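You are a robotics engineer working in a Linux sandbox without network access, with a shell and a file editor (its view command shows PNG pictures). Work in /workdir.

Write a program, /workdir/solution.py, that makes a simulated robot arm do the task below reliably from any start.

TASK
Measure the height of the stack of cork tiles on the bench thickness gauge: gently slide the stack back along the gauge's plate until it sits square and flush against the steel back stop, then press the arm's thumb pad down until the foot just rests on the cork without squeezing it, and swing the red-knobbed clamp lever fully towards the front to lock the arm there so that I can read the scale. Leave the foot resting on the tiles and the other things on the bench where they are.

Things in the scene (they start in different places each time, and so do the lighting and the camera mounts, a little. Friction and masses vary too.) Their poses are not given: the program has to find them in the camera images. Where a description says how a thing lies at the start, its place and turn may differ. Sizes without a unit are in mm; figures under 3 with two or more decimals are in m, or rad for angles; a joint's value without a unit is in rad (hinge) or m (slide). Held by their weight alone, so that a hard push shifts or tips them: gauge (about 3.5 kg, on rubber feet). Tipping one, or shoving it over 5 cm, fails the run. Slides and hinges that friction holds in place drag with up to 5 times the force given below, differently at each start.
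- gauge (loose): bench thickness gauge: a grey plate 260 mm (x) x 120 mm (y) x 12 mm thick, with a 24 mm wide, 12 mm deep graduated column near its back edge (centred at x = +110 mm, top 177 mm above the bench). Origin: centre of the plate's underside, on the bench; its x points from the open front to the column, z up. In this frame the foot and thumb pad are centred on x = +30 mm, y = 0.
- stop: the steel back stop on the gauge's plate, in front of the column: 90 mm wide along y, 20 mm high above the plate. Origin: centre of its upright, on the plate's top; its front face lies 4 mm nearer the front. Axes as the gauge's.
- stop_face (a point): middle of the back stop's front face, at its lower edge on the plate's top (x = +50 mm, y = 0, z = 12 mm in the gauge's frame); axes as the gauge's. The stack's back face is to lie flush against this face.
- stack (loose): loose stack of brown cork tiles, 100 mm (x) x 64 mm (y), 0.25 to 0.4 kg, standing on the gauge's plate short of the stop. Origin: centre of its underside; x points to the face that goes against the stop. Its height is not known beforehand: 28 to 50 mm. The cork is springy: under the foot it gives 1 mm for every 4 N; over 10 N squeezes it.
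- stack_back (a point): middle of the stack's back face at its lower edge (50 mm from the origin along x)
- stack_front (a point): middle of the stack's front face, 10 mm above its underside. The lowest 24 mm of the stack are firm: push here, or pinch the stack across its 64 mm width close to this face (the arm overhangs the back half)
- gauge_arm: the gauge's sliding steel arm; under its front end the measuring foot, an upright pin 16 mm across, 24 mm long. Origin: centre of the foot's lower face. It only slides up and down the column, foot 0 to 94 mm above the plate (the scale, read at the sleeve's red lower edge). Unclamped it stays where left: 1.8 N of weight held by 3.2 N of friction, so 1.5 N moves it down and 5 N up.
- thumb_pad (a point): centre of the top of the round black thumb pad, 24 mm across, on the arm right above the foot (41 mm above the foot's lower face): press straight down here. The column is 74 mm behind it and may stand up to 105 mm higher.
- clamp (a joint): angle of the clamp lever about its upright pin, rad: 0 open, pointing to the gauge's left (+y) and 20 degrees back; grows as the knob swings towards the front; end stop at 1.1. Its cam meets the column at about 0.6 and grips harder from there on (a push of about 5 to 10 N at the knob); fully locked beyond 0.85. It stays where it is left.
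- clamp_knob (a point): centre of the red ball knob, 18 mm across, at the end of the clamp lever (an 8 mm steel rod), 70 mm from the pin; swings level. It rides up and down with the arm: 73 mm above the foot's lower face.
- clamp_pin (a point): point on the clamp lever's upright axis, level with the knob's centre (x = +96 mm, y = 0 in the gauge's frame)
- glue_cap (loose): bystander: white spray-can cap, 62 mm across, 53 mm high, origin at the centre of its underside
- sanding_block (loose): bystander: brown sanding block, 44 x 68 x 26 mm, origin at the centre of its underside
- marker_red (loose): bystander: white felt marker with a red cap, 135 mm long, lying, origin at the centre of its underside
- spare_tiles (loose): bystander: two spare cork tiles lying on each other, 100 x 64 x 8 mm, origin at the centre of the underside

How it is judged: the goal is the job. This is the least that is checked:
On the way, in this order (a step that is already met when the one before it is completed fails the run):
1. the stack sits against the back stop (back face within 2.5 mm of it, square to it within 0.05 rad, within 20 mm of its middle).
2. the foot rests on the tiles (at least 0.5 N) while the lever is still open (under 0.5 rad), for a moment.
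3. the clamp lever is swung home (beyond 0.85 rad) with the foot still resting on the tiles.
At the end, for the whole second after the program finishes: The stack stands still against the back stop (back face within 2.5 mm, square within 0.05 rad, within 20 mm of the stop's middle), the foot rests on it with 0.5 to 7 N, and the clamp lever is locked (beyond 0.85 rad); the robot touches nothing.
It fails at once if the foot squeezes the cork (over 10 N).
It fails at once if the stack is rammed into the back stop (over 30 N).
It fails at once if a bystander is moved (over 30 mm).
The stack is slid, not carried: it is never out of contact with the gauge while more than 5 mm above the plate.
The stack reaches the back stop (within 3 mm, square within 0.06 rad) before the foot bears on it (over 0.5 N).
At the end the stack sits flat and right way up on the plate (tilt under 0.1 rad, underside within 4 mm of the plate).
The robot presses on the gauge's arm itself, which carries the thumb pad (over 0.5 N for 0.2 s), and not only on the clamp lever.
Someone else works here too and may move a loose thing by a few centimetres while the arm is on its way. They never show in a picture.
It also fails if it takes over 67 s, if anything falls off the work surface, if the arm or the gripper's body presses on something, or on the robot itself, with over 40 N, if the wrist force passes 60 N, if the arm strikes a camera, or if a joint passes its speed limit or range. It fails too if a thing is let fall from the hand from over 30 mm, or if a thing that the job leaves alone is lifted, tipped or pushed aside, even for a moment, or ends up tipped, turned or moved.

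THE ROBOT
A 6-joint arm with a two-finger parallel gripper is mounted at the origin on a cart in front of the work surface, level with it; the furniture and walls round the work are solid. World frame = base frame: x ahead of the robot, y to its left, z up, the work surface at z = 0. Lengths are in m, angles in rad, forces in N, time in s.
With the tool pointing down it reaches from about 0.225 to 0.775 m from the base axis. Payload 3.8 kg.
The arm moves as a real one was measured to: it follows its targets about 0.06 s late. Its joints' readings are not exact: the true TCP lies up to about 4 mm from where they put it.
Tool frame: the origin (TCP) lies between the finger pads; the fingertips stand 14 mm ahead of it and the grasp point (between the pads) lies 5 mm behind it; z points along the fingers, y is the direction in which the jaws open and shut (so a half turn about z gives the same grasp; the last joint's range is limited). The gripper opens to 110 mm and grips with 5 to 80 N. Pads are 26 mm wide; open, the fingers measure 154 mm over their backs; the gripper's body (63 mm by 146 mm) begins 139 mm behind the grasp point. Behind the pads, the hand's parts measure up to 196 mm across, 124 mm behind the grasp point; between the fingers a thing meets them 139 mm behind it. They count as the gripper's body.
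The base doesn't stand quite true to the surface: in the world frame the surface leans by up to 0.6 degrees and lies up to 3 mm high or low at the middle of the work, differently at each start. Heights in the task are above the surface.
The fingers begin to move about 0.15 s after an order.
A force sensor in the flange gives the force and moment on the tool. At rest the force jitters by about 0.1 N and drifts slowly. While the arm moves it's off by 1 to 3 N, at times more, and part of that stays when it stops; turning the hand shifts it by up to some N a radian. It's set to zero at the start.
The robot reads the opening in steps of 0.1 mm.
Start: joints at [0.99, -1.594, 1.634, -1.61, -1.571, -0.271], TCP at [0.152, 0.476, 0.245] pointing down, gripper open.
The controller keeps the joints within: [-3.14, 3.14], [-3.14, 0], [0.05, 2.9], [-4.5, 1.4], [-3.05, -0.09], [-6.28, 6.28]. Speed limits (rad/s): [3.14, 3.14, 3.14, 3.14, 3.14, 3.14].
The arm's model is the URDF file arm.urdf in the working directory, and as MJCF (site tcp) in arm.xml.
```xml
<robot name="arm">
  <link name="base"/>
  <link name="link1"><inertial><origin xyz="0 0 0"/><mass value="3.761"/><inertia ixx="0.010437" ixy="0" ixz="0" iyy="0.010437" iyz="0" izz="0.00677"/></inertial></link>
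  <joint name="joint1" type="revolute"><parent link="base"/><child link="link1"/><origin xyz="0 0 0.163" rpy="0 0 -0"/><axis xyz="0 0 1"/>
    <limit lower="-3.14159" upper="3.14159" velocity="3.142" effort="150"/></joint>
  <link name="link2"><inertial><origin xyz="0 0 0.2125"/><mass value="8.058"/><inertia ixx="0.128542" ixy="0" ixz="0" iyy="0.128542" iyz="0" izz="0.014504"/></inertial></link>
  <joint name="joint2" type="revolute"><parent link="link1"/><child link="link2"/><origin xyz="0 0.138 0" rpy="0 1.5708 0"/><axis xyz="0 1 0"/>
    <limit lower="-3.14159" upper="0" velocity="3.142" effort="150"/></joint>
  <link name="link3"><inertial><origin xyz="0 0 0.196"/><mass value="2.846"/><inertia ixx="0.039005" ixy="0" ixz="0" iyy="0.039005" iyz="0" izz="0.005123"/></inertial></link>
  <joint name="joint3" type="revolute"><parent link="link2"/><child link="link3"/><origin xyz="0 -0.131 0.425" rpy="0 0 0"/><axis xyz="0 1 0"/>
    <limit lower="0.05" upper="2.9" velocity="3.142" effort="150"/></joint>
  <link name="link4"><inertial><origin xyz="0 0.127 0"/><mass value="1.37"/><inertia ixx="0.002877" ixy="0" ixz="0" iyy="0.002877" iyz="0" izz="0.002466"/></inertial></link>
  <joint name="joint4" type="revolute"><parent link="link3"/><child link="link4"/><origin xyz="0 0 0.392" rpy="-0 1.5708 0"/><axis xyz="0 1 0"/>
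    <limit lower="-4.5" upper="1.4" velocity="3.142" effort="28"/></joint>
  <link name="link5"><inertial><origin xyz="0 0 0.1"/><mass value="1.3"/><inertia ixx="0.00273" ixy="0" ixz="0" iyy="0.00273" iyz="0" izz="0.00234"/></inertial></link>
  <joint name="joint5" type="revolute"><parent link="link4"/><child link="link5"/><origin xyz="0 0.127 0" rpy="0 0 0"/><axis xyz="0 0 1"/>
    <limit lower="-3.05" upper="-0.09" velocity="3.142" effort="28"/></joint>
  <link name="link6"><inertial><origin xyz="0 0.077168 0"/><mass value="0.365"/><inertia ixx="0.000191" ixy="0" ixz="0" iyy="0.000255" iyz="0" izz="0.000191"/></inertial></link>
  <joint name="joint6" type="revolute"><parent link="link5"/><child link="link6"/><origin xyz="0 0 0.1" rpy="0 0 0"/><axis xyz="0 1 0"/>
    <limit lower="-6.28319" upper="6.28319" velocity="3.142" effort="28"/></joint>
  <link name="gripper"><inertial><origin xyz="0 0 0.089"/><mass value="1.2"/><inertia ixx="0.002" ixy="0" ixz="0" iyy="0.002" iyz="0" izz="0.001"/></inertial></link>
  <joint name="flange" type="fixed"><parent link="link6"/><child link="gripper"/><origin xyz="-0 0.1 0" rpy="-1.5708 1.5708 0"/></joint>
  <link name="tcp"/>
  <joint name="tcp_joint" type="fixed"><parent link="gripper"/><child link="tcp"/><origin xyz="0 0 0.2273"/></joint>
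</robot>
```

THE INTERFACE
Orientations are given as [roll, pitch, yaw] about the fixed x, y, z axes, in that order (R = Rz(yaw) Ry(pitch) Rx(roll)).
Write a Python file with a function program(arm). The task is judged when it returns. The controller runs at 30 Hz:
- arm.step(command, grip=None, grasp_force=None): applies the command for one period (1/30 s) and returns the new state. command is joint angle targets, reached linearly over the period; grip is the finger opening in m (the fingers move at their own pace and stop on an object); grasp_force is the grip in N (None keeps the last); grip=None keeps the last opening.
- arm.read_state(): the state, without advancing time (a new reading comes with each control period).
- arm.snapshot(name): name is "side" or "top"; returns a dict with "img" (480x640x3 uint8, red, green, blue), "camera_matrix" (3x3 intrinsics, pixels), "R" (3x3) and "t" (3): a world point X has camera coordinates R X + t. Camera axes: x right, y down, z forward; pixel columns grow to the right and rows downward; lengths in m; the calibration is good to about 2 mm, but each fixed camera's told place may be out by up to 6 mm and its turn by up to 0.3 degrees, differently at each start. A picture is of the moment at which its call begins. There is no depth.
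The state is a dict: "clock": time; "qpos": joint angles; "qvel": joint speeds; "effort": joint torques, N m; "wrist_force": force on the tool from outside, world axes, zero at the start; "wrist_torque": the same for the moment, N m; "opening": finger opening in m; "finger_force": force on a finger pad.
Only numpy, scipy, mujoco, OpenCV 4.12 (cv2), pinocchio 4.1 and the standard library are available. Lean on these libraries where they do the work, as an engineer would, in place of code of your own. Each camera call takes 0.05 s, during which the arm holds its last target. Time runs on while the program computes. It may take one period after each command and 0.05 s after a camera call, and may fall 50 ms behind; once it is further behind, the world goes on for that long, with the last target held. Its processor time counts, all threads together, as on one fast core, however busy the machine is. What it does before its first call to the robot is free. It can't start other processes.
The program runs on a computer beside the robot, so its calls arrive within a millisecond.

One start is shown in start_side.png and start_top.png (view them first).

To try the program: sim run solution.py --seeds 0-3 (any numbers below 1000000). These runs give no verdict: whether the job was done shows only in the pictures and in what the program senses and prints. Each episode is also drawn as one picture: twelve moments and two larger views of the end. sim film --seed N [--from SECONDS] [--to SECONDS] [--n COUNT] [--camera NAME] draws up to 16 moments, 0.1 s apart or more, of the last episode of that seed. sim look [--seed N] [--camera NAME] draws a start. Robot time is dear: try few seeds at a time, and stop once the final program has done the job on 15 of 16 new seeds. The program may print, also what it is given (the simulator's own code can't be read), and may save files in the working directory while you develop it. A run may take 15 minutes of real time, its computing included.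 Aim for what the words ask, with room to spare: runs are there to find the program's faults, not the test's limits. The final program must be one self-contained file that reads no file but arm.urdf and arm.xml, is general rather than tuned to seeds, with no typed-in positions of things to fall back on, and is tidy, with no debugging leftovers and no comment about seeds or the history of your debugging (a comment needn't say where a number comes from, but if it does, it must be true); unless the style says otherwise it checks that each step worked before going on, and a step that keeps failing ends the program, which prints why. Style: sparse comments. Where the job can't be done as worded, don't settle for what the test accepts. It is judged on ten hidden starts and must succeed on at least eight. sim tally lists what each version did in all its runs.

View /workdir/start_side.png

View /workdir/start_top.png

```bash
cd /workdir; ls -la; cat arm.xml; sim --help; nproc; python3 -c "import matplotlib; print('mpl')"
```

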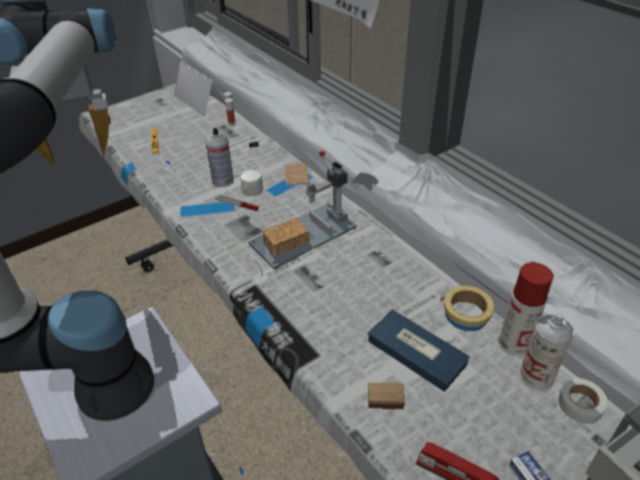

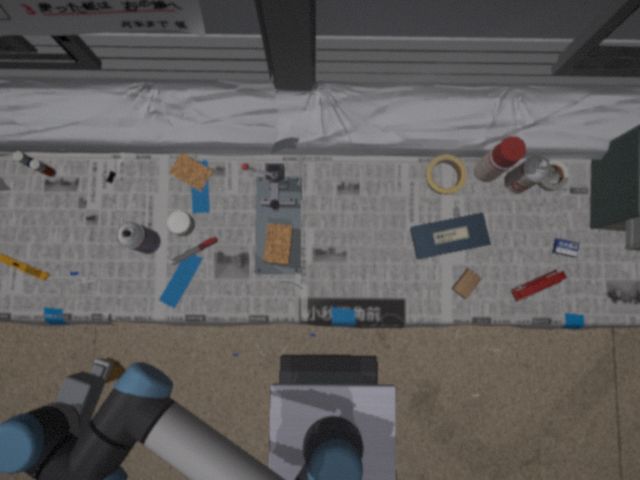

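```text
total 816
drwxr-xr-x  3 agent agent   4096 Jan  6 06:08 .
drwxr-xr-x 23 root  root    4096 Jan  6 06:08 ..
-rw-r--r--  1 agent agent   2853 Jan  1  1970 arm.urdf
-rw-r--r--  1 agent agent   1907 Jan  1  1970 arm.xml
drwxr-xr-x  2 agent agent   4096 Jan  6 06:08 pics
-rw-r--r--  1 agent agent 366747 Jan  1  1970 start_side.png
-rw-r--r--  1 agent agent 446234 Jan  1  1970 start_top.png
<mujoco model="arm">
  <compiler angle="radian" eulerseq="XYZ"/>
  <worldbody>
    <body name="link1" pos="0 0 0.163" euler="0 0 -0">
      <joint name="joint1" axis="0 0 1" range="-3.14159 3.14159" armature="2.93"/>
      <inertial pos="0 0 0" mass="3.761" fullinertia="0.010437 0.010437 0.00677 0 0 0"/>
      <body name="link2" pos="0 0.138 0" euler="0 1.5708 0">
        <joint name="joint2" axis="0 1 0" range="-3.14159 0" armature="2.94"/>
        <inertial pos="0 0 0.2125" mass="8.058" fullinertia="0.128542 0.128542 0.014504 0 0 0"/>
        <body name="link3" pos="0 -0.131 0.425" euler="0 0 0">
          <joint name="joint3" axis="0 1 0" range="0.05 2.9" armature="2.6"/>
          <inertial pos="0 0 0.196" mass="2.846" fullinertia="0.039005 0.039005 0.005123 0 0 0"/>
          <body name="link4" pos="0 0 0.392" euler="-0 1.5708 0">
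            <joint name="joint4" axis="0 1 0" range="-4.5 1.4" armature="0.307"/>
            <inertial pos="0 0.127 0" mass="1.37" fullinertia="0.002877 0.002877 0.002466 0 0 0"/>
            <body name="link5" pos="0 0.127 0" euler="0 0 0">
              <joint name="joint5" axis="0 0 1" range="-3.05 -0.09" armature="0.302"/>
              <inertial pos="0 0 0.1" mass="1.3" fullinertia="0.00273 0.00273 0.00234 0 0 0"/>
              <body name="link6" pos="0 0 0.1" euler="0 0 0">
                <joint name="joint6" axis="0 1 0" range="-6.28319 6.28319" armature="0.292"/>
                <inertial pos="0 0.077168 0" mass="0.365" fullinertia="0.000191 0.000255 0.000191 0 0 0"/>
                <body name="gripper" pos="-0 0.1 0" euler="-1.5708 1.5708 0">
                  <inertial pos="0 0 0.089" mass="1.2" diaginertia="0.002 0.002 0.001"/>
                  <site name="tcp" pos="0 0 0.2273"/>
                </body>
              </body>
            </body>
          </body>
        </body>
      </body>
    </body>
  </worldbody>
</mujoco>usage: sim [-h] {run,look,film,tally} ...

positional arguments:
  {run,look,film,tally}

options:
  -h, --help            show this help message and exit
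4
Traceback (most recent call last):
  File "<string>", line 1, in <module>
    import matplotlib; print('mpl')
    ^^^^^^^^^^^^^^^^^
ModuleNotFoundError: No module named 'matplotlib'
```

```bash
cd /workdir; sim run --help; sim look --help; sim film --help; mkdir -p dev; cat > dev/snap.py <<'E'
import numpy as np, pickle, time, os
def program(arm):
    d={n:arm.snapshot(n) for n in ("side","top")}
    d2={n:arm.snapshot(n) for n in ("side","top")}
    s=arm.read_state()
    k=len([f for f in os.listdir('/workdir/dev') if f.startswith('snap_')])
    pickle.dump((d,d2,s),open('/workdir/dev/snap_%d_%d.pkl'%(time.time()*1000%1e9,os.getpid()),'wb'))
    for n in d: print(n,d[n]['camera_matrix'].round(1).tolist(),d[n]['R'].round(3).tolist(),(-d[n]['R'].T@d[n]['t']).round(3))
    print(s)
E
sim run dev/snap.py --seeds 0-1; ls dev pics
```

```bash
cd /workdir; python3 -c "
import cv2,numpy as np
a=cv2.imread('start_side.png')[130:280,230:380];b=cv2.imread('start_top.png')[140:290,200:350]
cv2.imwrite('z.png',np.hstack([cv2.resize(x,None,fx=6,fy=6,interpolation=cv2.INTER_CUBIC) for x in (a,b)]))"
```

View /workdir/z.png

```text
usage: sim run [-h] [--seeds SEEDS] [--film] program

positional arguments:
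  program

options:
  -h, --help     show this help message and exit
  --seeds SEEDS
  --film
usage: sim look [-h] [--seed SEED] [--camera CAMERA]

options:
  -h, --help       show this help message and exit
  --seed SEED
  --camera CAMERA
usage: sim film [-h] [--seed SEED] [--from START] [--to STOP] [--n N]
                [--camera CAMERA]

options:
  -h, --help       show this help message and exit
  --seed SEED
  --from START
  --to STOP
  --n N
  --camera CAMERA
seed 0: ran (1.5 s)
  peaks (forces smoothed over 0.04 s; joint_speed as a share of its limit): {'wrist_N': 0.02, 'joint_speed': 0.0}
  printed:
    side [[577.9, 0.0, 316.4], [0.0, 577.9, 227.0], [0.0, 0.0, 1.0]] [[0.803, -0.596, -0.023], [-0.388, -0.492, -0.779], [0.453, 0.634, -0.626]] [-0.065 -0.799  0.947]
    top [[550.4, 0.0, 322.5], [0.0, 550.4, 234.9], [0.0, 0.0, 1.0]] [[0.003, -1.0, -0.004], [-0.991, -0.002, -0.131], [0.131, 0.004, -0.991]] [0.376 0.055 1.43 ]
    {'clock': 0.2, 'qpos': array([ 0.9897  , -1.594296,  1.6338  , -1.610292, -1.5708  , -0.271296]), 'qvel': array([ 0.00113228,  0.00053514,  0.00018692, -0.00128071,  0.00188341,
            0.00173335]), 'effort': array([ 5.41218157e-04, -2.35356458e+01, -2.45780906e+01, -2.82525989e+00,
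           -1.08851519e-02, -6.72086549e-03]), 'wrist_force': array([-0.33678113, -0.09380231, -0.35530697]), 'wrist_torque': array([0.00334182, 0.01173696, 0.00121016]), 'finger_force': 0.0, 'opening': 0.11048999999999999}
seed 1: ran (1.5 s)
  peaks (forces smoothed over 0.04 s; joint_speed as a share of its limit): {'wrist_N': 0.02, 'joint_speed': 0.0}
  printed:
    side [[577.9, 0.0, 316.4], [0.0, 577.9, 227.0], [0.0, 0.0, 1.0]] [[0.811, -0.586, -0.014], [-0.395, -0.528, -0.752], [0.433, 0.615, -0.659]] [-0.04  -0.789  0.978]
    top [[550.4, 0.0, 322.5], [0.0, 550.4, 234.9], [0.0, 0.0, 1.0]] [[-0.019, -1.0, 0.005], [-0.995, 0.019, -0.098], [0.098, -0.007, -0.995]] [0.387 0.053 1.424]
    {'clock': 0.2, 'qpos': array([ 0.9897  , -1.594296,  1.6338  , -1.610316, -1.5708  , -0.271296]), 'qvel': array([-0.00086489, -0.00043719,  0.00078312,  0.00041122,  0.00022775,
           -0.00049915]), 'effort': array([-2.49079112e-01, -2.31225318e+01, -2.46117491e+01, -2.84866534e+00,
           -1.62295253e-02, -3.26670054e-03]), 'wrist_force': array([-0.13255761, -0.12314066, -0.28745533]), 'wrist_torque': array([0.00523362, 0.00135529, 0.00026915]), 'finger_force': 0.0, 'opening': 0.11048999999999999}
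2 run
dev:
snap.py
snap_215762816_890.pkl
snap_215762833_889.pkl

pics:
```

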